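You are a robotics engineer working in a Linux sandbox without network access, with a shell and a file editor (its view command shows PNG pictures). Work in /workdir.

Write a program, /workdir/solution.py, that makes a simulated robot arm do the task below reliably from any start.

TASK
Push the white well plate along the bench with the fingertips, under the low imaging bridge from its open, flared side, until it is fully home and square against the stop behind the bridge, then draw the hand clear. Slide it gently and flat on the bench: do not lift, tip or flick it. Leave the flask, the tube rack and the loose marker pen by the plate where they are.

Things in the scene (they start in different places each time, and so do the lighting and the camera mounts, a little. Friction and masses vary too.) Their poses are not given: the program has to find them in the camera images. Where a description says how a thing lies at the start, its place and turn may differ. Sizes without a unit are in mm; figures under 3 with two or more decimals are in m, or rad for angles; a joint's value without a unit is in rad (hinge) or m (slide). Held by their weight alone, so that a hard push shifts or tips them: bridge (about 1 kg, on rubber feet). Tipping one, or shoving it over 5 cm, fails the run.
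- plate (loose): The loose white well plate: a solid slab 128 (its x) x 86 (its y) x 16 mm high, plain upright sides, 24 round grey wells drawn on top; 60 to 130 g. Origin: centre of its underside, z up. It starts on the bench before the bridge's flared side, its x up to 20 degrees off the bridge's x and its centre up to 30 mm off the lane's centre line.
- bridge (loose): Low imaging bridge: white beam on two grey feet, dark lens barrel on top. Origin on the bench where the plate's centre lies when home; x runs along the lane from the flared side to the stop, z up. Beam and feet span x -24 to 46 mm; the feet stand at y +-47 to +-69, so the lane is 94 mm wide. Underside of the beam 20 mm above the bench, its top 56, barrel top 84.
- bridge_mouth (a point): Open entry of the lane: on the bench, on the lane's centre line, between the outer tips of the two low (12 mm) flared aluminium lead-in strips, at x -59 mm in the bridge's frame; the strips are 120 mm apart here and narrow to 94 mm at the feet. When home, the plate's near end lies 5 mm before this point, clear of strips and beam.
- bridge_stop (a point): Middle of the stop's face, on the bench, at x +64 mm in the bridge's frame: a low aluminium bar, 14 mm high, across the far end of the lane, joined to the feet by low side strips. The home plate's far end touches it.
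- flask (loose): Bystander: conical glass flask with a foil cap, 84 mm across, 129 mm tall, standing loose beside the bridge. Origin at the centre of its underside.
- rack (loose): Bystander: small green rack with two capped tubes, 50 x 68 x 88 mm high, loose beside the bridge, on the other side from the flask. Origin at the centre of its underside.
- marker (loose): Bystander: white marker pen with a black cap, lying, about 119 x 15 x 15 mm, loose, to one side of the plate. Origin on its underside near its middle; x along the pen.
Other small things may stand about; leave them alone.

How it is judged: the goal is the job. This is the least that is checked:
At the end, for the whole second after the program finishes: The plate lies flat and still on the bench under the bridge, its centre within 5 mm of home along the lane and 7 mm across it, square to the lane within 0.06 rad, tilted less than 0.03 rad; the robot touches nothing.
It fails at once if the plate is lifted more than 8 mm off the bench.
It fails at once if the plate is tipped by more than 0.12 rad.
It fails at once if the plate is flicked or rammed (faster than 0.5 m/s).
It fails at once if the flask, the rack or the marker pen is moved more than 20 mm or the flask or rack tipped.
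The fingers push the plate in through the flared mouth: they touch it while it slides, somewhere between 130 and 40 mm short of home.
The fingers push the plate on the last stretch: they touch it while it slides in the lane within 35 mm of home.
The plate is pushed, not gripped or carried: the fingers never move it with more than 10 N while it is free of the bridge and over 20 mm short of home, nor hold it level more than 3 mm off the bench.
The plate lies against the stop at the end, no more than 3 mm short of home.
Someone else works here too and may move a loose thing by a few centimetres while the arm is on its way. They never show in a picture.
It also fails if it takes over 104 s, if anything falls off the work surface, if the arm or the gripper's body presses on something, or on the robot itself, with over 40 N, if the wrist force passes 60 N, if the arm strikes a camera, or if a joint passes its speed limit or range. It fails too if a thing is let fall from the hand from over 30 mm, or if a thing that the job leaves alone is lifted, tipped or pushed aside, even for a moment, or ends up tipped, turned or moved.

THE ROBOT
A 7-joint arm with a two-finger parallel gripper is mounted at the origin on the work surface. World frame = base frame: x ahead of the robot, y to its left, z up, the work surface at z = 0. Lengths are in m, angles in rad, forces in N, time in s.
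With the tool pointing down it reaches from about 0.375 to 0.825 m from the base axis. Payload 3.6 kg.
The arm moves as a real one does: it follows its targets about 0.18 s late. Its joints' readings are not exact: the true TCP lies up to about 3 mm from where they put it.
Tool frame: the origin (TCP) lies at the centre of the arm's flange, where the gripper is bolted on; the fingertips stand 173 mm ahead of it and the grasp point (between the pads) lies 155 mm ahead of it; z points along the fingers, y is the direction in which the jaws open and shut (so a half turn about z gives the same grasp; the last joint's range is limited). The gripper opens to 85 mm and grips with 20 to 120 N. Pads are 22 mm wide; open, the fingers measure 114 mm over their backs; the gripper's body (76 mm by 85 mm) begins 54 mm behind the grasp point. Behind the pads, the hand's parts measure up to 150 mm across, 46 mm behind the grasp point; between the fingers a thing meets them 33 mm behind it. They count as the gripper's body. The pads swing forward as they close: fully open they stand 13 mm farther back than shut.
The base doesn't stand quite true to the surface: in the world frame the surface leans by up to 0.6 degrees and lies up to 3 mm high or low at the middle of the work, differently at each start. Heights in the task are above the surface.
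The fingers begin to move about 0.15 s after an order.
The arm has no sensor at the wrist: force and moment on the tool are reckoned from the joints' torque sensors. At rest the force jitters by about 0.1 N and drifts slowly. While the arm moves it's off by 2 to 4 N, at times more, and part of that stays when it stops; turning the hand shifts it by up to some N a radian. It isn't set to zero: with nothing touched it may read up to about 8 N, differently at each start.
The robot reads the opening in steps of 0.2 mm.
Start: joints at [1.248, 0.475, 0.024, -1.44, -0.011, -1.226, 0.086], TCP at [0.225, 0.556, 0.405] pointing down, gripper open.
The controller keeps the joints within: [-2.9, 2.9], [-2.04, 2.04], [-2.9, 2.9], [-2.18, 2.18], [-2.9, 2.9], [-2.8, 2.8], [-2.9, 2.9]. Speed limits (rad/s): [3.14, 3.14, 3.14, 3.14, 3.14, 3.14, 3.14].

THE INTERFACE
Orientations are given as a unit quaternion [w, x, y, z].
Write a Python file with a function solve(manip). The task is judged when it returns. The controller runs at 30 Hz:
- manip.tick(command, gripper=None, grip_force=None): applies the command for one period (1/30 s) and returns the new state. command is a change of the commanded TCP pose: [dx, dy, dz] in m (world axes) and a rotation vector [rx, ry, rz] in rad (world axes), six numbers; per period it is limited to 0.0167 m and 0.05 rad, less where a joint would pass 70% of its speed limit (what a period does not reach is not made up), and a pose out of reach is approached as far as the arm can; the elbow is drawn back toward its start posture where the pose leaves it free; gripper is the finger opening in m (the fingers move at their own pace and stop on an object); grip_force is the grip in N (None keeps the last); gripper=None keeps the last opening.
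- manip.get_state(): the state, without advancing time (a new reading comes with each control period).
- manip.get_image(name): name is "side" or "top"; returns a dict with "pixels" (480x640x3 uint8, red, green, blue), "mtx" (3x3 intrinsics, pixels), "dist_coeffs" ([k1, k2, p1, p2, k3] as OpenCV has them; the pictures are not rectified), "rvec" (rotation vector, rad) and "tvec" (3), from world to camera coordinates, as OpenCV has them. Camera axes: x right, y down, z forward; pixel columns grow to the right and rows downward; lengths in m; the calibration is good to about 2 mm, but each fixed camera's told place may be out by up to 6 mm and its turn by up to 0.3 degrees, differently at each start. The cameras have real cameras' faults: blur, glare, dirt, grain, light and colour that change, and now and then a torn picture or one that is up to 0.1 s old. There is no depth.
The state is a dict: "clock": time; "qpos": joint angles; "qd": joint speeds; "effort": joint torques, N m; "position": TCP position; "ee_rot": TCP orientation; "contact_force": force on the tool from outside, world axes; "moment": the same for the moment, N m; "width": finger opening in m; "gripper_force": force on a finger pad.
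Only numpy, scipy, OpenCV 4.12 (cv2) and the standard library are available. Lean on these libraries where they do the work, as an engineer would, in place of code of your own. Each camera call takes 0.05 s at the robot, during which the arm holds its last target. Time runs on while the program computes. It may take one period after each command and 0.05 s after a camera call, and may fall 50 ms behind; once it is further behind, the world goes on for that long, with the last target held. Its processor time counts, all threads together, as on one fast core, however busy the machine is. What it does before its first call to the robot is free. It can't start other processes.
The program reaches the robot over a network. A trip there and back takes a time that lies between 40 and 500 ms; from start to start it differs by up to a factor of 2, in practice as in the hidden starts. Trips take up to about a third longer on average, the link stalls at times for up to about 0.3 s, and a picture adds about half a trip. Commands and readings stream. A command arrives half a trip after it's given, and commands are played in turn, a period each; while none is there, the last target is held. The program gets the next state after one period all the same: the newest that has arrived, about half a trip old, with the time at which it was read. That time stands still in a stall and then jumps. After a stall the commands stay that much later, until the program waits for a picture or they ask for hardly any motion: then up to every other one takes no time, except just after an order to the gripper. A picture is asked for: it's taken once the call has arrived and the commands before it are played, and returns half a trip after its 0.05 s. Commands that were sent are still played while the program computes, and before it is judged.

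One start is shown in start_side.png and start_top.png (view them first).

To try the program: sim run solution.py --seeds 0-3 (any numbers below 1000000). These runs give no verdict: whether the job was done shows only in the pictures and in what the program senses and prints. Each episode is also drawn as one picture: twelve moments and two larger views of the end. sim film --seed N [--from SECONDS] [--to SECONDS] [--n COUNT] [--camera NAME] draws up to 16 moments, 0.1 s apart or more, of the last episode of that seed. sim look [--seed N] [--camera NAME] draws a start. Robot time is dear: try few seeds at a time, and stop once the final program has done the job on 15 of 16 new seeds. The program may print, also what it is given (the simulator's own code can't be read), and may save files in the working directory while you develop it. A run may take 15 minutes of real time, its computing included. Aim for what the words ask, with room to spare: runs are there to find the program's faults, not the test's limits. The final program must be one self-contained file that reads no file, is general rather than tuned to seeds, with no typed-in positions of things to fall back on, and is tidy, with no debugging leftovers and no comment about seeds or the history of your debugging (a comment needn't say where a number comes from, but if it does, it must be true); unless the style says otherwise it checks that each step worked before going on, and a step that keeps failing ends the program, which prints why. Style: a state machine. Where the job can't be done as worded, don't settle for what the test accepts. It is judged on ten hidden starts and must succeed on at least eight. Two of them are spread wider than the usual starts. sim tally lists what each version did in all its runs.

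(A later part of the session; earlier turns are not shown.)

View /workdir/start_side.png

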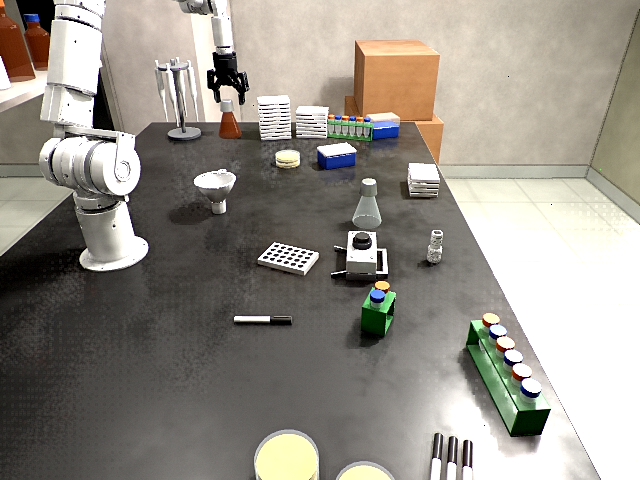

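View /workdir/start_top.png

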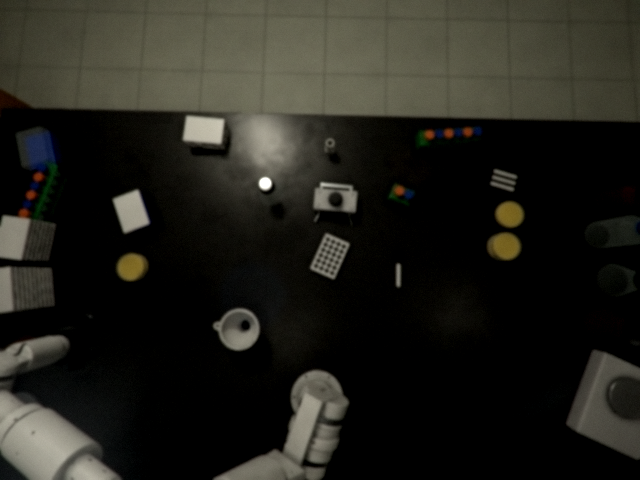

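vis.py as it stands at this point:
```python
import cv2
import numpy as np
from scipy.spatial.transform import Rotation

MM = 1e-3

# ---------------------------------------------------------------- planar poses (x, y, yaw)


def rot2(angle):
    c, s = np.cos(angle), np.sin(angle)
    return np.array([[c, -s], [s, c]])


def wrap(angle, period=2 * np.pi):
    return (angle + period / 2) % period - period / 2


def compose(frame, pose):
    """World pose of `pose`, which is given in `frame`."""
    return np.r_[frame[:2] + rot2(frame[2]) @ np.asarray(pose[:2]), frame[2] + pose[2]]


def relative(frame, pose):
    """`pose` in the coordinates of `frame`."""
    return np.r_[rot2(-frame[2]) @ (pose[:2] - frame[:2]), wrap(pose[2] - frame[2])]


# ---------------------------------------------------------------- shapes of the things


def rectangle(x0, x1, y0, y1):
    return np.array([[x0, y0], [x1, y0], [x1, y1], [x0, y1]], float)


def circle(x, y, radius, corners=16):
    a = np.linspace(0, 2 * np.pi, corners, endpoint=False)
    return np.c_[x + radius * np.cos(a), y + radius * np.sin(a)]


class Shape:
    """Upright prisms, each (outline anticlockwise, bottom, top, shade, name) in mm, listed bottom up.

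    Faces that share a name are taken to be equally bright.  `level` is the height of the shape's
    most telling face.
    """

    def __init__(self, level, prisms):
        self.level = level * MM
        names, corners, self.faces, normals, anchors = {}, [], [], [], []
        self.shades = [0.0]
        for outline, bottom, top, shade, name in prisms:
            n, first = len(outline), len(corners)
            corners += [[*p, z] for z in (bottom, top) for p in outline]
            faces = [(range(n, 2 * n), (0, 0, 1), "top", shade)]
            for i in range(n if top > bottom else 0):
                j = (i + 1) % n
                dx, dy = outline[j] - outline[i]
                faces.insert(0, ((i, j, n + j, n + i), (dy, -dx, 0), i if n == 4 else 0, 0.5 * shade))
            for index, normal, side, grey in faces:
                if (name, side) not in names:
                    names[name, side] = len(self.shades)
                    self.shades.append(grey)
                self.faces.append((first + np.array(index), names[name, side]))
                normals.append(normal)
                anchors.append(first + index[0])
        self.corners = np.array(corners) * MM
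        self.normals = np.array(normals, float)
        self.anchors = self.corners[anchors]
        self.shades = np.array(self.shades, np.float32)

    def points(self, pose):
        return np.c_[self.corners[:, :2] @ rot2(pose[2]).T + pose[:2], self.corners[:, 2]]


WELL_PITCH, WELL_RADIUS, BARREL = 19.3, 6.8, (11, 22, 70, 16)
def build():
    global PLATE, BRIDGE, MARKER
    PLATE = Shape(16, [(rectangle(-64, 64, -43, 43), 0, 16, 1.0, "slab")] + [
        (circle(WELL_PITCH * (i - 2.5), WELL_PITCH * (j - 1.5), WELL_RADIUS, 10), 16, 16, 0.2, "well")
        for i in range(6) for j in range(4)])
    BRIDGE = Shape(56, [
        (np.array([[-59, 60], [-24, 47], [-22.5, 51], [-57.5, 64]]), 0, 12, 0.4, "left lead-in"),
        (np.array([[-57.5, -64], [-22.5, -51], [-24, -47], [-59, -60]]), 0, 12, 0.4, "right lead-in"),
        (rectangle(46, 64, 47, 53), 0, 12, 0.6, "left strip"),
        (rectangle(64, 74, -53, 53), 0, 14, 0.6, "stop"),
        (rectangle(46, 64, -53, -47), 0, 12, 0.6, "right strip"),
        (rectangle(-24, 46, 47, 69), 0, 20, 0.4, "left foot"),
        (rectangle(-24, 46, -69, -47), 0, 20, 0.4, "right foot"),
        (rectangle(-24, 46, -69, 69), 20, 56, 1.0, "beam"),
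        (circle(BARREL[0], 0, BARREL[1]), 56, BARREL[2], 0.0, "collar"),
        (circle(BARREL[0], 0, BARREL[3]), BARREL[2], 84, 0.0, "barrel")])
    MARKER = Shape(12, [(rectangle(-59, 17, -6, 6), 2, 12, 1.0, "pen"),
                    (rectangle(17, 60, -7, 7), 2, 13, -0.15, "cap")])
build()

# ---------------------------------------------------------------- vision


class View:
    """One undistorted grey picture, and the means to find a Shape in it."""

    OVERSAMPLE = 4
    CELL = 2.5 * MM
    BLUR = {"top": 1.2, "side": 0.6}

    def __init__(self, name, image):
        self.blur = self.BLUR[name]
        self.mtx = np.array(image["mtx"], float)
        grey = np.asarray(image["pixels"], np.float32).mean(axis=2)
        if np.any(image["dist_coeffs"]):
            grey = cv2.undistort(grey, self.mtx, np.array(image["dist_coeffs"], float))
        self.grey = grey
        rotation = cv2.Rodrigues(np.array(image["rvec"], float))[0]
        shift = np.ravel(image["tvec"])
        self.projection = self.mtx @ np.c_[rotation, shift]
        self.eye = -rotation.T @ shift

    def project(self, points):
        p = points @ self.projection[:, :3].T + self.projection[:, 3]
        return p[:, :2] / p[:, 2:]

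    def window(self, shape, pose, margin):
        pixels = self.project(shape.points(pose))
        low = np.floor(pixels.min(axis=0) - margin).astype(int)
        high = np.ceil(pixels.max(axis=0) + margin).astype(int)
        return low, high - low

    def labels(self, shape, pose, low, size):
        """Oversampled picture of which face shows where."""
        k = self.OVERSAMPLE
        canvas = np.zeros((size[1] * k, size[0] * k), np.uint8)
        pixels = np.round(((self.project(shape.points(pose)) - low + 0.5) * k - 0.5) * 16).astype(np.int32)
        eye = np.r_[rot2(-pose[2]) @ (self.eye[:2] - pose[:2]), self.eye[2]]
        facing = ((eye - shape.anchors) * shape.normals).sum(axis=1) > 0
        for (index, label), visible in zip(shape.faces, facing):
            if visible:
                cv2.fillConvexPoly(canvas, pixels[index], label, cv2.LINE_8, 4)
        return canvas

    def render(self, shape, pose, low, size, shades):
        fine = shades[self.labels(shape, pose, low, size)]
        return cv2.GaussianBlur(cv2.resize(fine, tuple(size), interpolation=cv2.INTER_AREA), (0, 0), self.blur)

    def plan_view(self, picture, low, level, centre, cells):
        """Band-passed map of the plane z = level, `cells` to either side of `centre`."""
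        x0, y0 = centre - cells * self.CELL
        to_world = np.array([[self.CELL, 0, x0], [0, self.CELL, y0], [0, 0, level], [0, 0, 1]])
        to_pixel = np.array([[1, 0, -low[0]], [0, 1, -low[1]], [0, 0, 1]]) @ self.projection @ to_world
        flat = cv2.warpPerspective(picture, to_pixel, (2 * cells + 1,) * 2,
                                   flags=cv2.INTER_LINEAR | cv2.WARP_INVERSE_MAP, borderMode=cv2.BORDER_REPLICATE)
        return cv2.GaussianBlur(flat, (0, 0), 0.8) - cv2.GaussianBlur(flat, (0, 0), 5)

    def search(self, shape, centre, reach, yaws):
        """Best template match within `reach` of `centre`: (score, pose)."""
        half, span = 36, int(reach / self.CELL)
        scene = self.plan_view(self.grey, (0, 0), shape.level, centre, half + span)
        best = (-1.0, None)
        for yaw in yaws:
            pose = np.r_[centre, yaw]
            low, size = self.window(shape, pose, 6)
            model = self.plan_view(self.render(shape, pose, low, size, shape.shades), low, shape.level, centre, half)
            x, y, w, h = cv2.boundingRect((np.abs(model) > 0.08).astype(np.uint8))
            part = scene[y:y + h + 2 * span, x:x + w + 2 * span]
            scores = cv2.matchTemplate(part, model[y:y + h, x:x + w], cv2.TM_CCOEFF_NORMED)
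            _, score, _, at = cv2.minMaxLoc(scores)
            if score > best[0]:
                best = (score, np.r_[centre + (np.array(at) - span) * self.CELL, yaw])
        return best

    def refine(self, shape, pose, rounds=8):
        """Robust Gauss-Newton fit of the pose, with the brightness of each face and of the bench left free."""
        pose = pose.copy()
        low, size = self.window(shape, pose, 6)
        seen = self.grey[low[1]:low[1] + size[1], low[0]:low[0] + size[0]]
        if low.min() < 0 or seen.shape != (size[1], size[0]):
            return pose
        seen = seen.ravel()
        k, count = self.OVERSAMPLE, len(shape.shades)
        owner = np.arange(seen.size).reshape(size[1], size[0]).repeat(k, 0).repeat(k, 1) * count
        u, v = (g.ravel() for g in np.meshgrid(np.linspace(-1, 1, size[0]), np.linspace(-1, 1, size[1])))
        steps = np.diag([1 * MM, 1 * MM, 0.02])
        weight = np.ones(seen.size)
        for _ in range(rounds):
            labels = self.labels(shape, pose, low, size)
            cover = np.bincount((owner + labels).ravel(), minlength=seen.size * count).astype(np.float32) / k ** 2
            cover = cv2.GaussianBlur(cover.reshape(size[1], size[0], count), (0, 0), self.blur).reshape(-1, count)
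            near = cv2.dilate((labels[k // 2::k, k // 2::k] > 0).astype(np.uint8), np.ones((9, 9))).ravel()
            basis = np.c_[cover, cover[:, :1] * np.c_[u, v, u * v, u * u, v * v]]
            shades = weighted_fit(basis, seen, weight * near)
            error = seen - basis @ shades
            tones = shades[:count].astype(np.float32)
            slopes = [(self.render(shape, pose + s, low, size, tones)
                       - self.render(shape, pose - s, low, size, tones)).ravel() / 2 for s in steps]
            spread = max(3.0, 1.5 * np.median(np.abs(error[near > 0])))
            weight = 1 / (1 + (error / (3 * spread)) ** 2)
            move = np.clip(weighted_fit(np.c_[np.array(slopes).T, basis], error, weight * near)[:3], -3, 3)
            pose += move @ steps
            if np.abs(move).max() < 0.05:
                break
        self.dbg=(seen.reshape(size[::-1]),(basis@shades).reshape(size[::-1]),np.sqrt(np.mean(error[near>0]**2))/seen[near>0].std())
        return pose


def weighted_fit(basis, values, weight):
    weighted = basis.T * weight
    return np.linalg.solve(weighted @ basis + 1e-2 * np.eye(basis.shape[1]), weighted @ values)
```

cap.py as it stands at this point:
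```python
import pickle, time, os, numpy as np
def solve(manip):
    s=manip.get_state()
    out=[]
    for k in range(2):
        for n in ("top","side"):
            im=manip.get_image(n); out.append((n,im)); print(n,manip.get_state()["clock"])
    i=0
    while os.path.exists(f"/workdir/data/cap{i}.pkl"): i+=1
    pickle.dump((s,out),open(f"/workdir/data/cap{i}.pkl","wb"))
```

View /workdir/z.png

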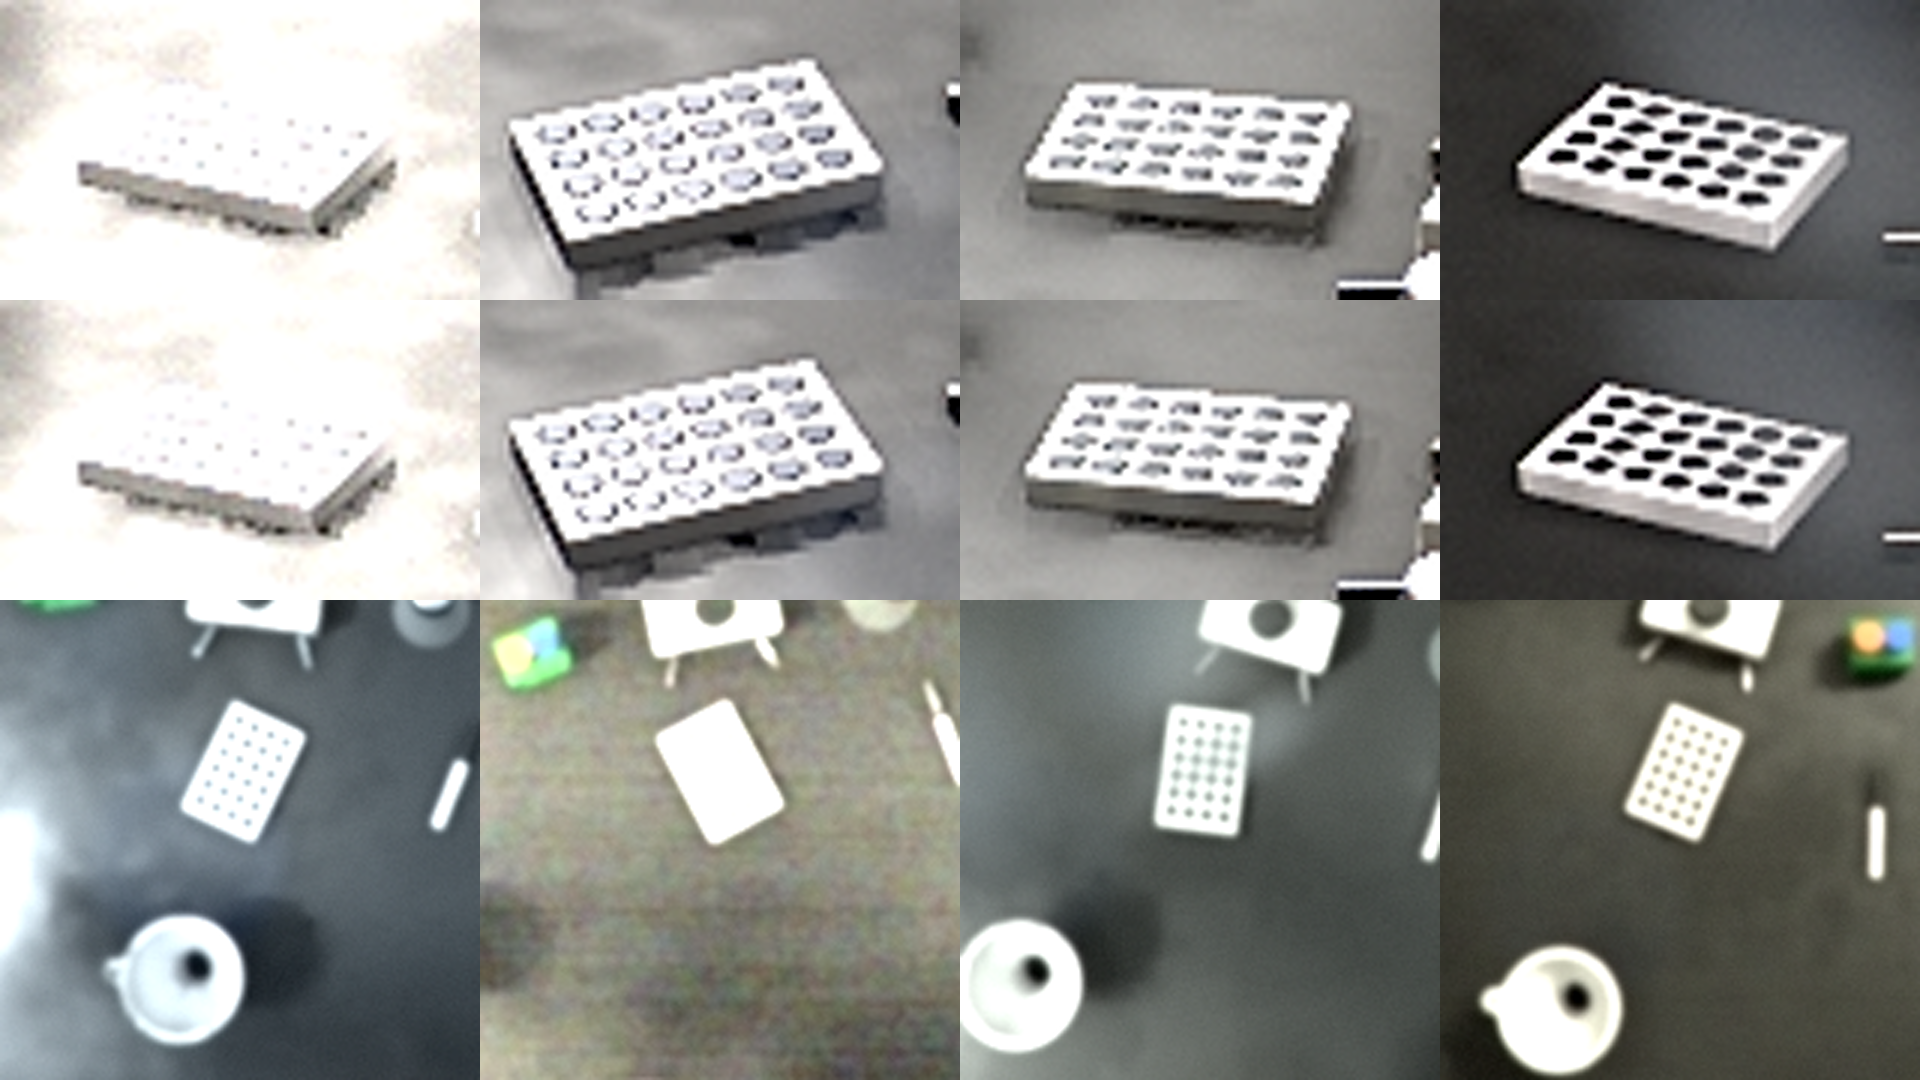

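```bash
cd /workdir; cat > solution.py <<'E'
"""Push the well plate under the imaging bridge until it rests against the stop.

The hand points straight down with its jaws half open, so that the two fingertips make a straight
pushing edge.  A plate that is not aimed at the mouth is first nudged on a long side.  It is then
steered into the lane from behind and crept up to the stop, which is felt as a rise in force.

Bridge and plate are found by fitting their shapes to the pictures.  The top camera is of use only
while the arm is parked; the side camera keeps watch while the hand is at work.

Planar poses are arrays (x, y, yaw).  The yaw of the hand is the direction in which it pushes.
"""
from collections import Counter, deque, namedtuple
from enum import Enum, auto

import cv2
import numpy as np
from scipy.spatial.transform import Rotation

MM = 1e-3
RATE = 30

# The job
HALF_LENGTH, HALF_WIDTH = 64 * MM, 43 * MM  # of the plate
MOUTH_X = -59 * MM                          # tips of the lead-in strips, along the lane
ENTRY_X = -100 * MM                         # plate centre when its front is well inside the flare
HOME_TOLERANCE = np.array([2.5 * MM, 6 * MM, 0.05])
LAST_START = 92.0                           # s; no further step is begun after this

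# The hand
OPENING = 52 * MM
FINGER_LENGTH = 170 * MM                    # flange to fingertips at that opening
PAD = 11 * MM                               # hand's axis to the pushing edge
PAD_SPAN, FINGER_SPAN = 34 * MM, 41 * MM    # hand's axis to the outside of a pad, and of a finger
LANDING_GAP = 17 * MM                       # left between fingers and plate on the way down

# Fingertip heights above the bench
TRAVEL_Z, HOVER_Z, PUSH_Z = 220 * MM, 36 * MM, 6 * MM
BENCH_DOUBT = 9 * MM                        # how far off the bench may be until it has been touched

# Speeds, and the rises in force that end a guarded move
TRAVEL_SPEED, HOVER_SPEED, TURN_SPEED = 0.25, 0.11, 0.85
PUSH_SPEED, LANDING_SPEED, TOUCH_SPEED, SEAT_SPEED = 22 * MM, 10 * MM, 4 * MM, 2.5 * MM
BLOCKED_FORCE, TOUCH_FORCE, SEAT_FORCE = 7.0, 5.5, 3.5

# How the plate answers to a push
SQUARING_TRAVEL = 100 * MM                  # sideways travel per radian that one finger turns it
NUDGE_LEVER = 44 * MM                       # plate centre to the finger that does the turning
AIM_LEAD = 89 * MM                          # the point this far ahead must be near the centre line
AIM_TOLERANCE, SKEW_TOLERANCE = 10 * MM, 0.14


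# ---------------------------------------------------------------------------------- planar poses

def rot2(angle):
    c, s = np.cos(angle), np.sin(angle)
    return np.array([[c, -s], [s, c]])


def wrap(angle, period=2 * np.pi):
    return (angle + period / 2) % period - period / 2


def compose(frame, pose):
    """World pose of `pose`, which is given in `frame`."""
    return np.r_[frame[:2] + rot2(frame[2]) @ np.asarray(pose[:2]), frame[2] + pose[2]]


def relative(frame, pose):
    """`pose` in the coordinates of `frame`."""
    return np.r_[rot2(-frame[2]) @ (pose[:2] - frame[:2]), wrap(pose[2] - frame[2])]


def alike(a, b, distance, angle):
    return np.hypot(*(a - b)[:2]) < distance and abs(wrap(a[2] - b[2])) < angle


def fan(middle, spread):
    """Trial yaws, about 6 degrees apart."""
    return middle + np.linspace(-spread, spread, 2 * round(spread / 0.105) + 1)


# ---------------------------------------------------------------------------------- shapes

def rectangle(x0, x1, y0, y1):
    return np.array([[x0, y0], [x1, y0], [x1, y1], [x0, y1]], float)


def circle(x, y, radius, corners=16):
    a = np.linspace(0, 2 * np.pi, corners, endpoint=False)
    return np.c_[x + radius * np.cos(a), y + radius * np.sin(a)]


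class Shape:
    """A thing made of upright prisms, each (paint, anticlockwise outline, bottom, top) in mm.

    The prisms are drawn in the order given.  `level` is the height of the most telling face.
    Each of `looks` is one way the thing may be lit: the grey of the bench, and for each paint
    the greys of its (top, sides).
    """

    def __init__(self, level, prisms, looks):
        self.level = level * MM
        self.faces = []
        corners, normals, anchors, labels = [], [], [], {}
        for paint, outline, bottom, top in prisms:
            n, first = len(outline), len(corners)
            corners += [[*point, z] for z in (bottom, top) for point in outline]
            faces = []
            for i in range(n if top > bottom else 0):
                j = (i + 1) % n
                dx, dy = outline[j] - outline[i]
                faces.append(((i, j, n + j, n + i), (dy, -dx, 0), 1 + i if n == 4 else 1))
            faces.append((range(n, 2 * n), (0, 0, 1), 0))
            for index, normal, side in faces:
                self.faces.append((first + np.array(index), labels.setdefault((paint, side), len(labels) + 1)))
                normals.append(normal)
                anchors.append(first + index[0])
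        self.corners = np.array(corners) * MM
        self.normals = np.array(normals, float)
        self.anchors = self.corners[anchors]
        self.looks = [np.float32([bench] + [greys[paint][side > 0] for paint, side in labels])
                      for bench, greys in looks]

    def points(self, pose):
        return np.c_[self.corners[:, :2] @ rot2(pose[2]).T + pose[:2], self.corners[:, 2]]


PLATE = Shape(
    16,
    [("slab", rectangle(-64, 64, -43, 43), 0, 16)]
    + [("well", circle(19.3 * (i - 2.5), 19.3 * (j - 1.5), 6.8, 10), 16, 16) for i in range(6) for j in range(4)],
    [(0.0, {"slab": (1.0, 0.7), "well": (0.2,)}),    # plain light
     (0.4, {"slab": (1.0, 0.3), "well": (0.7,)}),    # lit from behind
     (0.0, {"slab": (1.0, 1.0), "well": (1.0,)}),    # overexposed
     (0.9, {"slab": (1.0, 0.4), "well": (1.0,)})])   # in the glare of the bench

BRIDGE = Shape(
    56,
    [("left lead-in", np.array([[-59, 60], [-24, 47], [-22.5, 51], [-57.5, 64]]), 0, 12),
     ("right lead-in", np.array([[-57.5, -64], [-22.5, -51], [-24, -47], [-59, -60]]), 0, 12),
     ("stop", rectangle(46, 64, 47, 53), 0, 12),
     ("stop", rectangle(64, 74, -53, 53), 0, 14),
     ("stop", rectangle(46, 64, -53, -47), 0, 12),
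     ("foot", rectangle(-24, 46, 47, 69), 0, 20),
     ("foot", rectangle(-24, 46, -69, -47), 0, 20),
     ("beam", rectangle(-24, 46, -69, 69), 20, 56),
     ("collar", circle(11, 0, 22), 56, 70),
     ("barrel", circle(11, 0, 16), 70, 84)],
    [(bench, {"left lead-in": (0.4, 0.2), "right lead-in": (0.4, 0.2), "stop": (0.6, 0.3), "foot": (0.4, 0.25),
              "beam": (1.0, side), "collar": (0.0, 0.0), "barrel": (0.0, 0.0)})
     for bench, side in ((0.0, 0.7), (0.7, 0.45))])

MARKER = Shape(
    12,
    [("pen", rectangle(-59, 17, -6, 6), 2, 12), ("cap", rectangle(17, 60, -7, 7), 2, 13)],
    [(0.15, {"pen": (1.0, 0.6), "cap": (0.0, 0.0)})])


# ---------------------------------------------------------------------------------- vision

Sighting = namedtuple("Sighting", "score pose")


def weighted_fit(basis, values, weight):
    weighted = basis.T * weight
    return np.linalg.solve(weighted @ basis + 1e-2 * np.eye(basis.shape[1]), weighted @ values)


class View:
    """One grey picture, and the means to find a Shape in it."""

    BLUR = {"top": 1.2, "side": 0.6}  # pixels
    OVERSAMPLE = 4
    CELL = 2.5 * MM                   # grid of the template search
    MIN_SCORE = 0.5

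    def __init__(self, camera, image):
        self.blur = self.BLUR[camera]
        mtx = np.array(image["mtx"], float)
        self.grey = np.asarray(image["pixels"], np.float32).mean(axis=2)
        if np.any(image["dist_coeffs"]):
            self.grey = cv2.undistort(self.grey, mtx, np.array(image["dist_coeffs"], float))
        self.usable = np.ones_like(self.grey)
        rotation = cv2.Rodrigues(np.array(image["rvec"], float))[0]
        shift = np.ravel(image["tvec"])
        self.projection = mtx @ np.c_[rotation, shift]
        self.eye = -rotation.T @ shift

    def find(self, shape, centre, reach, yaws):
        """Sighting of `shape` within `reach` of `centre`, or None.  Later finds ignore its pixels."""
        score, pose = self.search(shape, centre, reach, yaws)
        if score < self.MIN_SCORE:
            return None
        pose = self.refine(shape, pose)
        k = self.OVERSAMPLE
        covered = self.labels(shape, pose, np.zeros(2), self.grey.shape[::-1])[k // 2::k, k // 2::k]
        self.usable[cv2.dilate(covered, np.ones((5, 5))) > 0] = 0
        return Sighting(score, pose)

    def project(self, points):
        p = points @ self.projection[:, :3].T + self.projection[:, 3]
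        return p[:, :2] / p[:, 2:]

    def window(self, shape, pose, margin=6):
        """Corner and size of the part of the picture around the shape."""
        pixels = self.project(shape.points(pose))
        low = np.floor(pixels.min(axis=0) - margin).astype(int)
        return low, np.ceil(pixels.max(axis=0) + margin).astype(int) - low

    def labels(self, shape, pose, low, size):
        """Oversampled picture of which face shows where; 0 is the bench."""
        k = self.OVERSAMPLE
        canvas = np.zeros((size[1] * k, size[0] * k), np.uint8)
        pixels = np.round(((self.project(shape.points(pose)) - low + 0.5) * k - 0.5) * 16).astype(np.int32)
        eye = np.r_[rot2(-pose[2]) @ (self.eye[:2] - pose[:2]), self.eye[2]]
        facing = ((eye - shape.anchors) * shape.normals).sum(axis=1) > 0
        for (index, label), visible in zip(shape.faces, facing):
            if visible:
                cv2.fillConvexPoly(canvas, pixels[index], label, cv2.LINE_8, shift=4)
        return canvas

    def paint(self, labels, greys):
        """What the camera would make of those faces in those greys."""
        k = 1 / self.OVERSAMPLE
        coarse = cv2.resize(greys[labels], None, fx=k, fy=k, interpolation=cv2.INTER_AREA)
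        return cv2.GaussianBlur(coarse, (0, 0), self.blur)

    def flatten(self, picture, low, level, centre, cells):
        """Map of the plane z = level, `cells` to either side of `centre`."""
        x0, y0 = centre - cells * self.CELL
        to_world = np.array([[self.CELL, 0, x0], [0, self.CELL, y0], [0, 0, level], [0, 0, 1]])
        to_pixel = np.array([[1, 0, -low[0]], [0, 1, -low[1]], [0, 0, 1]]) @ self.projection @ to_world
        return cv2.warpPerspective(picture, to_pixel, (2 * cells + 1,) * 2, borderMode=cv2.BORDER_REPLICATE,
                                   flags=cv2.INTER_LINEAR | cv2.WARP_INVERSE_MAP)

    @staticmethod
    def band_pass(picture):
        return cv2.GaussianBlur(picture, (0, 0), 0.8) - cv2.GaussianBlur(picture, (0, 0), 4)

    def search(self, shape, centre, reach, yaws):
        """Best normalised correlation, over the usable pixels, of the shape in any of its looks."""
        def correlate(picture, template):
            return cv2.matchTemplate(picture, template, cv2.TM_CCORR)

        half, span = 44, int(reach / self.CELL)
        usable = self.flatten(self.usable, (0, 0), shape.level, centre, half + span)
        scene = self.band_pass(self.flatten(self.grey, (0, 0), shape.level, centre, half + span)) * usable
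        best = Sighting(-1.0, None)
        for yaw in yaws:
            pose = np.r_[centre, yaw]
            low, size = self.window(shape, pose)
            labels = self.labels(shape, pose, low, size)
            outline = self.paint(labels > 0, np.float32([0, 1]), ) if False else self.paint(np.minimum(labels, 1), np.float32([0, 1]))
            support = cv2.dilate(np.uint8(self.flatten(outline, low, shape.level, centre, half) > 0.5), np.ones((9, 9)))
            x, y, w, h = cv2.boundingRect(support)
            inner, outer = np.s_[y:y + h, x:x + w], np.s_[y:y + h + 2 * span, x:x + w + 2 * span]
            support = np.float32(support[inner])
            scene_energy = correlate(scene[outer] ** 2, support) + support.sum()
            share = correlate(usable[outer], support) / support.sum()
            for greys in shape.looks:
                model = self.band_pass(self.flatten(self.paint(labels, greys), low, shape.level, centre, half))
                model = model[inner] * support
                energy = scene_energy * (model ** 2).sum() * (0.9 * share + 0.1)
                _, score, _, at = cv2.minMaxLoc(correlate(scene[outer], model) / np.sqrt(energy))
                if score > best.score:
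                    best = Sighting(score, np.r_[centre + (np.array(at) - span) * self.CELL, yaw])
        return best

    def refine(self, shape, pose, rounds=10):
        """Robust Gauss-Newton fit of the pose, with the greys of the faces and the bench left free."""
        low, size = self.window(shape, pose)
        if low.min() < 0 or np.any(low + size > self.grey.shape[::-1]):
            return pose
        crop = np.s_[low[1]:low[1] + size[1], low[0]:low[0] + size[0]]
        seen = self.grey[crop].ravel()
        k, count = self.OVERSAMPLE, len(shape.looks[0])
        owner = np.arange(seen.size).reshape(size[1], size[0]).repeat(k, 0).repeat(k, 1) * count
        u, v = (g.ravel() for g in np.meshgrid(np.linspace(-1, 1, size[0]), np.linspace(-1, 1, size[1])))
        shading = np.c_[u, v, u * v, u * u, v * v]
        steps = np.diag([1 * MM, 1 * MM, 0.02])
        trust = 1.0
        for _ in range(rounds):
            labels = self.labels(shape, pose, low, size)
            near = cv2.dilate(np.uint8(labels[k // 2::k, k // 2::k] > 0), np.ones((9, 9)))
            used = (near * self.usable[crop]).ravel()
            if not used.any():
                break
            cover = np.float32(np.bincount((owner + labels).ravel(), minlength=seen.size * count)) / k ** 2
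            cover = cv2.GaussianBlur(cover.reshape(size[1], size[0], count), (0, 0), self.blur).reshape(-1, count)
            basis = np.c_[cover, cover[:, :1] * shading]
            greys = np.float32(weighted_fit(basis, seen, trust * used))
            error = seen - basis @ greys
            trust = 1 / (1 + (error / max(9.0, 4.5 * np.median(np.abs(error[used > 0])))) ** 2)
            slopes = [(self.paint(self.labels(shape, pose + step, low, size), greys)
                       - self.paint(self.labels(shape, pose - step, low, size), greys)).ravel() / 2 for step in steps]
            move = np.clip(weighted_fit(np.c_[np.transpose(slopes), basis], error, trust * used)[:3], -3, 3)
            pose = pose + move @ steps
            if np.abs(move).max() < 0.05:
                break
        return pose


class Scene:
    """Where the bridge, the plate and the marker are, in the top camera's version of the world."""

    WORK_CENTRE, WORK_REACH = np.array([0.6, 0.0]), 0.33  # the part of the bench the arm can work on
    TRACK_REACH = 70 * MM
    MARKER_SCORE = 0.8

    def __init__(self, manip):
        self.manip = manip
        self.bridge = self.plate = self.marker = None
        self.side_offset = np.zeros(3)  # what the side camera reports, less what the top camera does

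    @property
    def in_lane(self):
        """Pose of the plate in the bridge's frame: zero when it is home."""
        return relative(self.bridge, self.plate)

    def survey(self):
        """Find everything with both cameras, with the arm out of the way.  True if that worked."""
        top, side = self.observe("top", wide=True), self.observe("side", wide=True)
        pairs = list(zip(top, side))
        if any(a is None and b is None for a, b in pairs):
            return False
        gaps = [b.pose - a.pose for a, b in pairs if a and b and alike(a.pose, b.pose, 35 * MM, 0.04)]
        if gaps and not self.side_offset.any():
            self.side_offset = np.mean(gaps, axis=0)
        self.bridge, self.plate = (self.merge(a, b and Sighting(b.score, b.pose - self.side_offset)) for a, b in pairs)
        return True

    def find_marker(self):
        view = View("top", self.manip.get_image("top"))
        view.find(BRIDGE, self.bridge[:2], 20 * MM, [self.bridge[2]])
        view.find(PLATE, self.plate[:2], 20 * MM, [self.plate[2]])
        marker = view.find(MARKER, self.plate[:2], 0.3, fan(self.bridge[2], 0.7))
        self.marker = marker.pose if marker and marker.score > self.MARKER_SCORE else None

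    def track(self):
        """Follow bridge and plate with the side camera.  True if both were seen."""
        bridge, plate = self.observe("side", wide=False)
        if not (bridge and plate):
            return False
        self.plate = plate.pose - self.side_offset
        if not alike(bridge.pose - self.side_offset, self.bridge, 5 * MM, 0.04):
            self.bridge = bridge.pose - self.side_offset
        return True

    @staticmethod
    def merge(top, side):
        if top and side and alike(top.pose, side.pose, 6 * MM, 0.04):
            return (top.pose + side.pose) / 2
        return max(filter(None, (top, side)), key=lambda sighting: sighting.score).pose

    def observe(self, camera, wide):
        """Sightings (bridge, plate); each counts only once two pictures agree on it."""
        history, agreed = ([], []), [None, None]
        for _ in range(3):
            view = View(camera, self.manip.get_image(camera))
            for i, now in enumerate(self.find_both(view, camera, wide)):
                if now:
                    for earlier in history[i]:
                        if alike(now.pose, earlier.pose, 3 * MM, 0.03):
                            agreed[i] = Sighting((now.score + earlier.score) / 2, (now.pose + earlier.pose) / 2)
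                    history[i].append(now)
            if all(agreed):
                break
        return agreed

    def find_both(self, view, camera, wide):
        offset = self.side_offset if camera == "side" else np.zeros(3)

        def near(shape, pose):
            return pose is not None and view.find(shape, (pose + offset)[:2], self.TRACK_REACH, fan(pose[2], 0.42))

        bridge = near(BRIDGE, self.bridge)
        if not bridge and wide:
            bridge = view.find(BRIDGE, self.WORK_CENTRE, self.WORK_REACH, fan(0.0, 0.85))
        plate = near(PLATE, self.plate)
        if not plate and wide and bridge:
            before = compose(bridge.pose, (-150 * MM, 0, 0))
            plate = view.find(PLATE, before[:2], 0.15, fan(before[2], 0.85))
        return bridge or None, plate or None


# ---------------------------------------------------------------------------------- the arm

class Failure(Exception):
    """The job cannot be finished; the message says why."""


class Arm:
    """Straight moves of the fingertips, hand pointing down; heights are above the bench."""

    def __init__(self, manip):
        self.manip = manip
        self.state = manip.get_state()
        self.position, self.rotation = self.measured()  # the commanded flange pose
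        self.bench = 0.0
        self.bench_known = False
        self.forces = deque([np.array(self.state["contact_force"])], maxlen=36)
        self.stale = 0

    def measured(self):
        return np.array(self.state["position"]), Rotation.from_quat(self.state["ee_rot"], scalar_first=True)

    @property
    def pose(self):
        """Commanded planar pose of the fingertips."""
        ahead = self.rotation.apply([1, 0, 0])
        return np.r_[self.position[:2], np.arctan2(ahead[1], ahead[0])]

    @property
    def height(self):
        return self.position[2] - FINGER_LENGTH - self.bench

    def tick(self, step=np.zeros(6)):
        before = self.state["clock"]
        self.state = self.manip.tick(step.tolist(), gripper=OPENING)
        self.position = self.position + step[:3]
        self.rotation = Rotation.from_rotvec(step[3:]) * self.rotation
        self.stale = self.stale + 1 if self.state["clock"] <= before else 0
        if not self.stale:
            self.forces.append(np.array(self.state["contact_force"]))

    def way_to(self, pose, height):
        rotation = Rotation.from_euler("xz", [np.pi, pose[2]])
        position = np.r_[pose[:2], height + self.bench + FINGER_LENGTH]
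        return np.r_[position - self.position, (rotation * self.rotation.inv()).as_rotvec()]

    def move(self, pose, height, speed):
        """A smooth move through free space, at a mean `speed`."""
        way = self.way_to(pose, height)
        seconds = max(np.linalg.norm(way[:3]) / speed, np.linalg.norm(way[3:]) / TURN_SPEED, 0.2)
        for share in np.diff(0.5 - 0.5 * np.cos(np.linspace(0, np.pi, int(seconds * RATE) + 2))):
            self.tick(way * share)

    def lift(self, height, speed=HOVER_SPEED):
        self.move(self.pose, height, speed)

    def retreat(self, distance):
        self.move(compose(self.pose, (-distance, 0, 0)), self.height, 40 * MM)

    def settle(self):
        """Wait for the arm to arrive, and make up any motion that the controller dropped."""
        pose, height = self.pose, self.height
        for _ in range(3):
            for _ in range(int(1.5 * RATE)):
                self.tick()
                position, rotation = self.measured()
                miss = np.linalg.norm(position - self.position)
                if miss < 2 * MM and (rotation * self.rotation.inv()).magnitude() < 0.015:
                    return
            self.position, self.rotation = position, rotation
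            self.move(pose, height, HOVER_SPEED / 2)
        raise Failure(f"the arm cannot reach its target; it stays {miss / MM:.0f} mm off")

    def resistance(self, direction):
        """Rise in the force against `direction`; the sensor's own offset wanders too slowly to count."""
        against = -np.array(self.forces) @ direction
        return against[-3:].mean() - np.median(against[:-9] if len(against) > 9 else against)

    def guarded(self, pose, height, speed, limit):
        """A steady move that ends early if it meets `limit` newtons.  True if it went all the way."""
        way = self.way_to(pose, height)
        length = max(np.linalg.norm(way[:3]), 1e-6)
        count = int(length / speed * RATE) + 1
        for _ in range(count):
            while self.stale > 1:
                self.tick()
            self.tick(way / count)
            if self.resistance(way[:3] / length) > limit:
                return False
        return True

    def land(self):
        """Lower the fingertips to pushing height, feeling for the bench the first time.  True if that worked."""
        pose = self.pose
        doubt = 0.0 if self.bench_known else BENCH_DOUBT
        self.lift(21 * MM + doubt / 2, HOVER_SPEED / 3)
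        if not self.guarded(pose, max(PUSH_Z, doubt), LANDING_SPEED, BLOCKED_FORCE):
            self.lift(HOVER_Z)
            return False
        if not self.bench_known:
            if self.guarded(pose, -doubt - 3 * MM, TOUCH_SPEED, TOUCH_FORCE):
                raise Failure("the fingertips did not find the bench")
            bench = self.measured()[0][2] - FINGER_LENGTH
            if bench > BENCH_DOUBT:
                self.lift(HOVER_Z)
                return False
            self.bench, self.bench_known = bench, True
            self.lift(PUSH_Z)
            self.settle()
        return True


# ---------------------------------------------------------------------------------- pushing

Nudge = namedtuple("Nudge", "start end plate")  # hand, hand and expected plate, in the bridge's frame


def aim_error(y, skew):
    return y + AIM_LEAD * skew


def can_feed(in_lane):
    """Whether a push from behind can steer the plate into the lane from where it lies."""
    x, y, skew = in_lane
    if x > ENTRY_X - 12 * MM:
        return abs(y + HALF_LENGTH * skew) < 15 * MM or x > ENTRY_X + 10 * MM
    return abs(aim_error(y, skew)) < AIM_TOLERANCE and abs(skew) < SKEW_TOLERANCE


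def plan_nudge(in_lane, marker_y):
    """The push across the lane that leaves the plate best aimed, with room to spare at the marker.

    The fingers are held parallel to the lane, so the one that touches first also squares the plate.
    """
    x, y, skew = in_lane
    options = []
    for side in (1, -1):
        leading = side * np.sign(skew)  # +1 if the finger nearer the bridge touches first
        along = x - side * HALF_WIDTH * np.sin(skew) + leading * (NUDGE_LEVER - PAD_SPAN) * min(abs(skew) / 0.1, 1)
        along = min(along, MOUTH_X - FINGER_SPAN - LANDING_GAP)
        bulge = HALF_WIDTH / np.cos(skew) + (FINGER_SPAN + leading * (along - x)) * abs(np.tan(skew))
        start = y + side * (bulge + PAD + LANDING_GAP)
        for travel in np.arange(3, 90) * MM:
            new_y = y - side * travel
            new_skew = np.sign(skew) * max(0.0, abs(skew) - travel / SQUARING_TRAVEL)
            cost = (aim_error(new_y, new_skew) / AIM_TOLERANCE) ** 2 + (1.5 * new_skew / SKEW_TOLERANCE) ** 2
            if marker_y is not None:
                swept = np.array([start + side * PAD, new_y - side * HALF_LENGTH])
                cost += max(0.0, (np.sign(marker_y) * swept).max() + 50 * MM - abs(marker_y)) / (5 * MM)
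            end = new_y + side * (HALF_WIDTH + NUDGE_LEVER * abs(new_skew) + PAD)
            heading = -side * np.pi / 2
            options.append((cost, Nudge((along, start, heading), (along, end, heading), (x, new_y, new_skew))))
    return min(options, key=lambda option: option[0])[1]


def finger_gap(hand, plate):
    """Distance from the pushing edge of the nearer finger to the face of the plate in front of it."""
    x, y, turn = relative(hand, plate)
    depth = HALF_LENGTH if abs(wrap(turn, np.pi)) < np.pi / 4 else HALF_WIDTH
    turn = wrap(turn, np.pi / 2)
    return x - depth / np.cos(turn) + y * np.tan(turn) - PAD_SPAN * abs(np.tan(turn)) - PAD


# ---------------------------------------------------------------------------------- the state machine

class State(Enum):
    SURVEY = auto()    # arm parked: find everything, and see whether the job is done
    APPROACH = auto()  # fly in and hover behind the plate
    LOOK = auto()      # check with the side camera, and choose the next push
    NUDGE = auto()     # push a long side of the plate to aim it at the mouth
    ENGAGE = auto()    # bring the fingers down behind the plate
    ENTER = auto()     # steer the plate into the flare
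    FEED = auto()      # push it down the lane
    SEAT = auto()      # creep on until the stop is felt
    WITHDRAW = auto()  # draw the hand clear and park it
    DONE = auto()


class Job:
    """One method for each State; each does its step, checks it and returns the next State."""

    MAX_VISITS = {State.SURVEY: 7, State.NUDGE: 5, State.ENGAGE: 5, State.ENTER: 4, State.FEED: 4, State.SEAT: 4}
    MAX_BIAS = 18 * MM
    SIDE_SHARE = np.array([0.5, 0.2, 0.0])  # the side camera is poor at judging depth

    def __init__(self, manip):
        self.arm = Arm(manip)
        self.scene = Scene(manip)
        self.visits = Counter()
        self.trouble = "no step reported a fault"
        self.bias = np.zeros(3)   # where the arm finds a thing, less where the cameras do
        self.last_touch = None    # hand pose at the end of a push whose outcome has not been seen yet
        self.engaged = False      # fingers are down behind the plate
        self.touching = False     # ... and the picture has told how far along the lane they are
        self.surveyed = False     # nothing was pushed since a survey that followed a visit of the hand
        self.seated = False       # the stop has been felt

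    def run(self):
        state = State.SURVEY
        try:
            while state is not State.DONE:
                self.visits[state] += 1
                if self.visits[state] > self.MAX_VISITS.get(state, np.inf):
                    raise Failure(f"{state.name} keeps failing ({self.trouble})")
                if self.arm.state["clock"] > LAST_START and state not in (State.SEAT, State.WITHDRAW, State.SURVEY):
                    raise Failure(f"out of time before {state.name} ({self.trouble})")
                state = getattr(self, state.name.lower())()
        except Failure as failure:
            print(f"Stopped: {failure}.")
            self.rise(TRAVEL_Z / 2)
        else:
            x, y, skew = self.scene.in_lane
            print(f"Plate home: {x / MM:+.1f} mm along the lane, {y / MM:+.1f} mm across, {skew:+.3f} rad.")

    # States

    def survey(self):
        if not self.scene.survey():
            self.trouble = "the cameras do not show both the bridge and the plate"
            return State.SURVEY
        if self.seated:
            if np.all(np.abs(self.scene.in_lane) < HOME_TOLERANCE):
                return State.DONE
            self.trouble = "the plate was not seen to be home"
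            self.seated = False
        if not self.visits[State.APPROACH]:
            self.bias = self.SIDE_SHARE * self.scene.side_offset
            self.scene.find_marker()
        self.surveyed = self.visits[State.APPROACH] > 0
        self.learn_from_touch()
        return State.APPROACH

    def approach(self):
        self.arm.move(self.behind_plate(), TRAVEL_Z, TRAVEL_SPEED)
        self.arm.lift(HOVER_Z, 0.6 * TRAVEL_SPEED)
        self.arm.settle()
        return State.LOOK

    def look(self):
        if self.scene.track():
            self.learn_from_touch()
        elif not self.surveyed:
            self.trouble = "the side camera lost the plate or the bridge"
            return State.WITHDRAW
        if not can_feed(self.scene.in_lane):
            return State.NUDGE
        if not self.engaged or not self.plate_in_front():
            return State.ENGAGE
        return State.ENTER if self.scene.in_lane[0] < ENTRY_X - 12 * MM else State.FEED

    def nudge(self):
        scene = self.scene
        marker_y = None if scene.marker is None else relative(scene.bridge, scene.marker)[1]
        plan = plan_nudge(scene.in_lane, marker_y)
        if not self.set_down(self.from_lane(plan.start)):
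            return State.WITHDRAW
        free = self.push(self.from_lane(plan.end), plan.plate)
        self.rise(HOVER_Z)
        if not free:
            return State.WITHDRAW
        if self.arm.pose[1] < scene.plate[1]:  # the hand hides the plate from the side camera
            self.arm.move(self.behind_plate(), HOVER_Z, HOVER_SPEED)
        return State.LOOK

    def engage(self):
        if not self.set_down(self.behind_plate()):
            return State.WITHDRAW
        self.engaged = True
        return State.LOOK

    def enter(self):
        hand = relative(self.scene.plate + self.bias, self.arm.pose)
        grip = (-HALF_LENGTH - PAD, hand[1], 0.0)
        entry = np.array([ENTRY_X, 0.0, 0.0])
        if not (self.push(compose(self.scene.plate + self.bias, grip), self.scene.in_lane)
                and self.push(self.from_lane(compose(entry, grip)), entry)):
            return State.WITHDRAW
        self.arm.settle()
        return State.LOOK

    def feed(self):
        hand = relative(self.scene.plate + self.bias, self.arm.pose)
        grip = (-HALF_LENGTH - PAD, hand[1], 0.0)
        x = self.scene.in_lane[0]
        for stage in (min(x + 30 * MM, -self.seat_margin), -self.seat_margin):
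            goal = np.array([stage, 0.0, 0.0])
            if stage > x + hand[0] - grip[0] and not self.push(self.from_lane(compose(goal, grip)), goal):
                return State.WITHDRAW
        return State.SEAT

    def seat(self):
        arm, margin = self.arm, self.seat_margin
        across = relative(self.from_lane((0, 0, 0)), arm.pose)[1]
        limit = self.from_lane((margin - HALF_LENGTH - PAD, across, 0))
        if arm.guarded(limit, PUSH_Z, SEAT_SPEED, SEAT_FORCE):
            self.trouble = "the stop was not felt"
        self.scene.plate = self.scene.bridge.copy()
        self.last_touch = None
        self.seated = True
        return State.WITHDRAW

    def withdraw(self):
        self.rise(TRAVEL_Z)
        lane_y = self.scene.bridge[1]
        self.arm.move(np.array([0.42, lane_y + (0.3 if lane_y > 0 else -0.3), 0.0]), TRAVEL_Z, TRAVEL_SPEED)
        self.arm.settle()
        return State.SURVEY

    # Helpers

    @property
    def seat_margin(self):
        """How unsure the hand's distance from the stop is."""
        return 7 * MM if self.touching else 15 * MM

    def from_lane(self, pose):
        """The arm's coordinates of a pose given in the bridge's frame."""
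        return compose(self.scene.bridge + self.bias, pose)

    def behind_plate(self):
        return compose(self.scene.plate + self.bias, (-HALF_LENGTH - PAD - LANDING_GAP, 0, 0))

    def plate_in_front(self):
        plate = self.scene.plate + self.bias
        _, across, turn = relative(plate, self.arm.pose)
        return abs(across) < 12 * MM and abs(turn) < 0.15 and finger_gap(self.arm.pose, plate) < 3 * LANDING_GAP

    def rise(self, height):
        """Back away from the plate if the fingers are down, and lift them."""
        if self.arm.height < HOVER_Z / 2:
            self.arm.retreat(6 * MM)
        self.arm.lift(max(height, self.arm.height), HOVER_SPEED if height <= HOVER_Z else 0.7 * TRAVEL_SPEED)
        self.engaged = False

    def set_down(self, pose):
        if self.arm.height < HOVER_Z / 2:
            self.rise(HOVER_Z)
        self.arm.move(pose, HOVER_Z, HOVER_SPEED)
        self.arm.settle()
        if self.arm.land():
            return True
        self.trouble = "the fingers met something on the way down"
        return False

    def push(self, hand, expected):
        """Push until the hand is at `hand` and the plate, presumably, at `expected`.  False if it jams."""
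        free = self.arm.guarded(hand, PUSH_Z, PUSH_SPEED, BLOCKED_FORCE)
        self.surveyed = False
        self.last_touch = self.arm.pose if free else None
        if free:
            self.scene.plate = compose(self.scene.bridge, expected)
        else:
            self.trouble = "the plate jammed"
        return free

    def learn_from_touch(self):
        """The last push left the plate touching the fingers, so any gap seen there is camera error."""
        hand, self.last_touch = self.last_touch, None
        if hand is None:
            return
        bias = self.bias - finger_gap(hand, self.scene.plate + self.bias) * np.array([np.cos(hand[2]), np.sin(hand[2]), 0])
        if np.linalg.norm(bias) < self.MAX_BIAS:
            self.bias = bias
            self.touching |= abs(wrap(hand[2] - self.scene.bridge[2])) < np.pi / 4


def solve(manip):
    cv2.setNumThreads(1)
    Job(manip).run()
E
python3 - <<'E'
s=open('/workdir/solution.py').read()
s=s.replace("self.paint(labels > 0, np.float32([0, 1]), ) if False else ","")
open('/workdir/solution.py','w').write(s)
E
cat > t2.py <<'E'
import pickle,time
from solution import *
cv2.setNumThreads(1)
np.set_printoptions(precision=1,suppress=True,linewidth=200)
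U=np.array([1000,1000,57.3])
class M:
    def __init__(s,o): s.o=o;s.k=Counter()
    def get_image(s,n): s.k[n]+=1; return [m for a,m in s.o if a==n][s.k[n]%2]
for i in range(20):
    s,o=pickle.load(open(f'data/cap{i}.pkl','rb'))
    sc=Scene(M(o));t=time.process_time()
    a=sc.observe('top',True)+sc.observe('side',True);t1=time.process_time()-t
    ok=sc.survey(); sc.find_marker(); l=sc.in_lane;t=time.process_time(); sc.track();t=time.process_time()-t
    n=plan_nudge(l,None)
    print(i,[x and round(x.score,2) for x in a],'off',sc.side_offset*U,'rel',l*U,'trk',(sc.in_lane-l)*U,None if sc.marker is None else relative(sc.bridge,sc.marker)*U,'%.2f %.2f'%(t1,t),can_feed(l) or np.array(n.plate)*U)
E
OMP_NUM_THREADS=1 python3 t2.py
```

```text
0 [0.91, 0.93, 0.68, 0.77] off [  7.4 -18.4  -0.9] rel [-174.    -2.6   -3.4] trk [0.2 1.1 0.1] [-180.7 -240.3   -8.3] 1.34 0.28 True
1 [0.86, 0.87, 0.77, 0.74] off [-5.8  3.4  0.3] rel [-162.    25.5    9.3] trk [ 0.  -0.1 -0.1] [-125.8 -239.8   -2.9] 1.17 0.25 [-162.    -0.5    0. ]
2 [0.91, 0.95, 0.61, 0.84] off [-3.1  1.8  0.3] rel [-166.9   12.9  -18. ] trk [ 0.2 -0.7  0. ] [-117.1 -237.5  -11.4] 0.92 0.29 [-166.9  -17.1   -0.8]
3 [0.85, 0.94, 0.79, 0.79] off [ 1.2 -8.3  0.2] rel [-181.4   -5.2  -13.3] trk [ 1.1 -0.7  0.2] [-170.6 -238.1   -7.6] 1.04 0.44 [-181.4   10.8   -4.2]
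4 [0.83, 0.86, 0.64, 0.73] off [-2.3  5.8  0.8] rel [-183.6   -6.8  -18.3] trk [ 3.1 -7.8 -1.9] [-164.  -242.8  -16.4] 1.46 0.30 [-183.6   15.2   -5.7]
5 [0.9, 0.86, 0.82, 0.88] off [-0.2  3.3  0.2] rel [-167.7   -5.9  -13.3] trk [-0.3  0.3 -0.1] [-117.9 -232.2    3.3] 0.99 0.30 [-167.7   10.1   -4.1]
6 [0.89, 0.93, 0.8, 0.87] off [ 4.1  8.9 -0.4] rel [-155.7    9.6   -7.1] trk [0.1 0.6 0.1] [-191.5 -247.3   -2.7] 0.96 0.27 True
7 [0.81, 0.91, 0.77, 0.84] off [-5.3  7.1  0.2] rel [-178.5   21.4   13.1] trk [0.7 0.4 0.2] [-117.1 -235.2   16.2] 1.00 0.29 [-178.5   -0.6    0.5]
8 [0.87, 0.96, 0.77, 0.87] off [-0.6 -5.9 -0.2] rel [-157.9   -5.1   -5.1] trk [0.1 0.3 0.1] [-173.3 -237.     4.8] 0.96 0.24 [-157.9    1.9   -1.1]
9 [0.67, 0.64, 0.6, 0.75] off [-11.5  -2.    0.4] rel [-163.9   24.4   16.4] trk [0.8 0.2 0.1] [-150.2 -231.4   10.6] 1.07 0.41 [-163.9   -2.6    0.9]
10 [0.85, 0.92, 0.77, 0.84] off [-2.  14.6  0.1] rel [-171.   -20.7   13.6] trk [-0.4  0.5 -0.1] [-181.5 -232.6   13.6] 1.41 0.33 [-171.     2.3    0.4]
11 [0.68, 0.61, 0.73, 0.84] off [7.5 2.5 0.8] rel [-178.6   25.   -16.1] trk [-2.4 -1.4  1. ] [-140.6 -241.5    1.8] 1.75 0.25 [-178.6   -3.    -0. ]
12 [0.7, 0.84, 0.74, 0.85] off [-10.6   0.    1. ] rel [-175.3  -18.9  -15.5] trk [ 0.7 -0.6 -0. ] [-157.  -236.6  -10.6] 0.96 0.26 [-175.3    5.1   -1.7]
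13 [0.87, 0.93, 0.73, 0.78] off [-7.9  2.7 -0.4] rel [-184.2   29.8  -20.6] trk [-0.4  1.1 -0.2] [-154.6 -246.6   -0.9] 1.30 0.28 [-184.2   -5.2   -0.6]
14 [0.85, 0.92, 0.71, 0.85] off [ -1.6 -12.3   0.2] rel [-166.4    2.8    8.5] trk [ 0.8  0.1 -0. ] [-178.1 -239.4   -7.8] 1.40 0.28 [-166.4   -7.2    2.8]
15 [0.82, 0.94, 0.83, 0.84] off [-1.2 -8.6  0.3] rel [-168.6  -19.6   -7. ] trk [ 0.6  0.7 -0.4] [-165.2 -244.4   14.9] 1.00 0.39 [-168.6    0.4   -0. ]
16 [0.84, 0.83, 0.82, 0.88] off [1.2 5.9 0.3] rel [-167.7  -29.4   14.1] trk [ 0.3  0.4 -0.1] [-143.3 -251.5   -7.8] 0.98 0.26 [-167.7   -0.4    0. ]
17 [0.83, 0.87, 0.74, 0.79] off [ 2.8 -4.6  0.2] rel [-178.5   -7.4    4.8] trk [ 0.3 -0.5  0. ] [-147.3 -238.6  -10.8] 0.95 0.25 True
18 [0.64, 0.72, 0.64, 0.81] off [-3.7 13.   0.9] rel [-156.7    1.9    2.9] trk [-0.1  0.1 -0.2] [-131.5 -239.1    4.5] 1.31 0.31 True
19 [0.8, 0.96, 0.78, 0.86] off [-3.1 -1.9  0.5] rel [-175.2   13.5    1.1] trk [-0.  -0.5 -0.1] [-159.4 -239.4   13.6] 1.36 0.27 [-175.2   -0.5    0. ]
```

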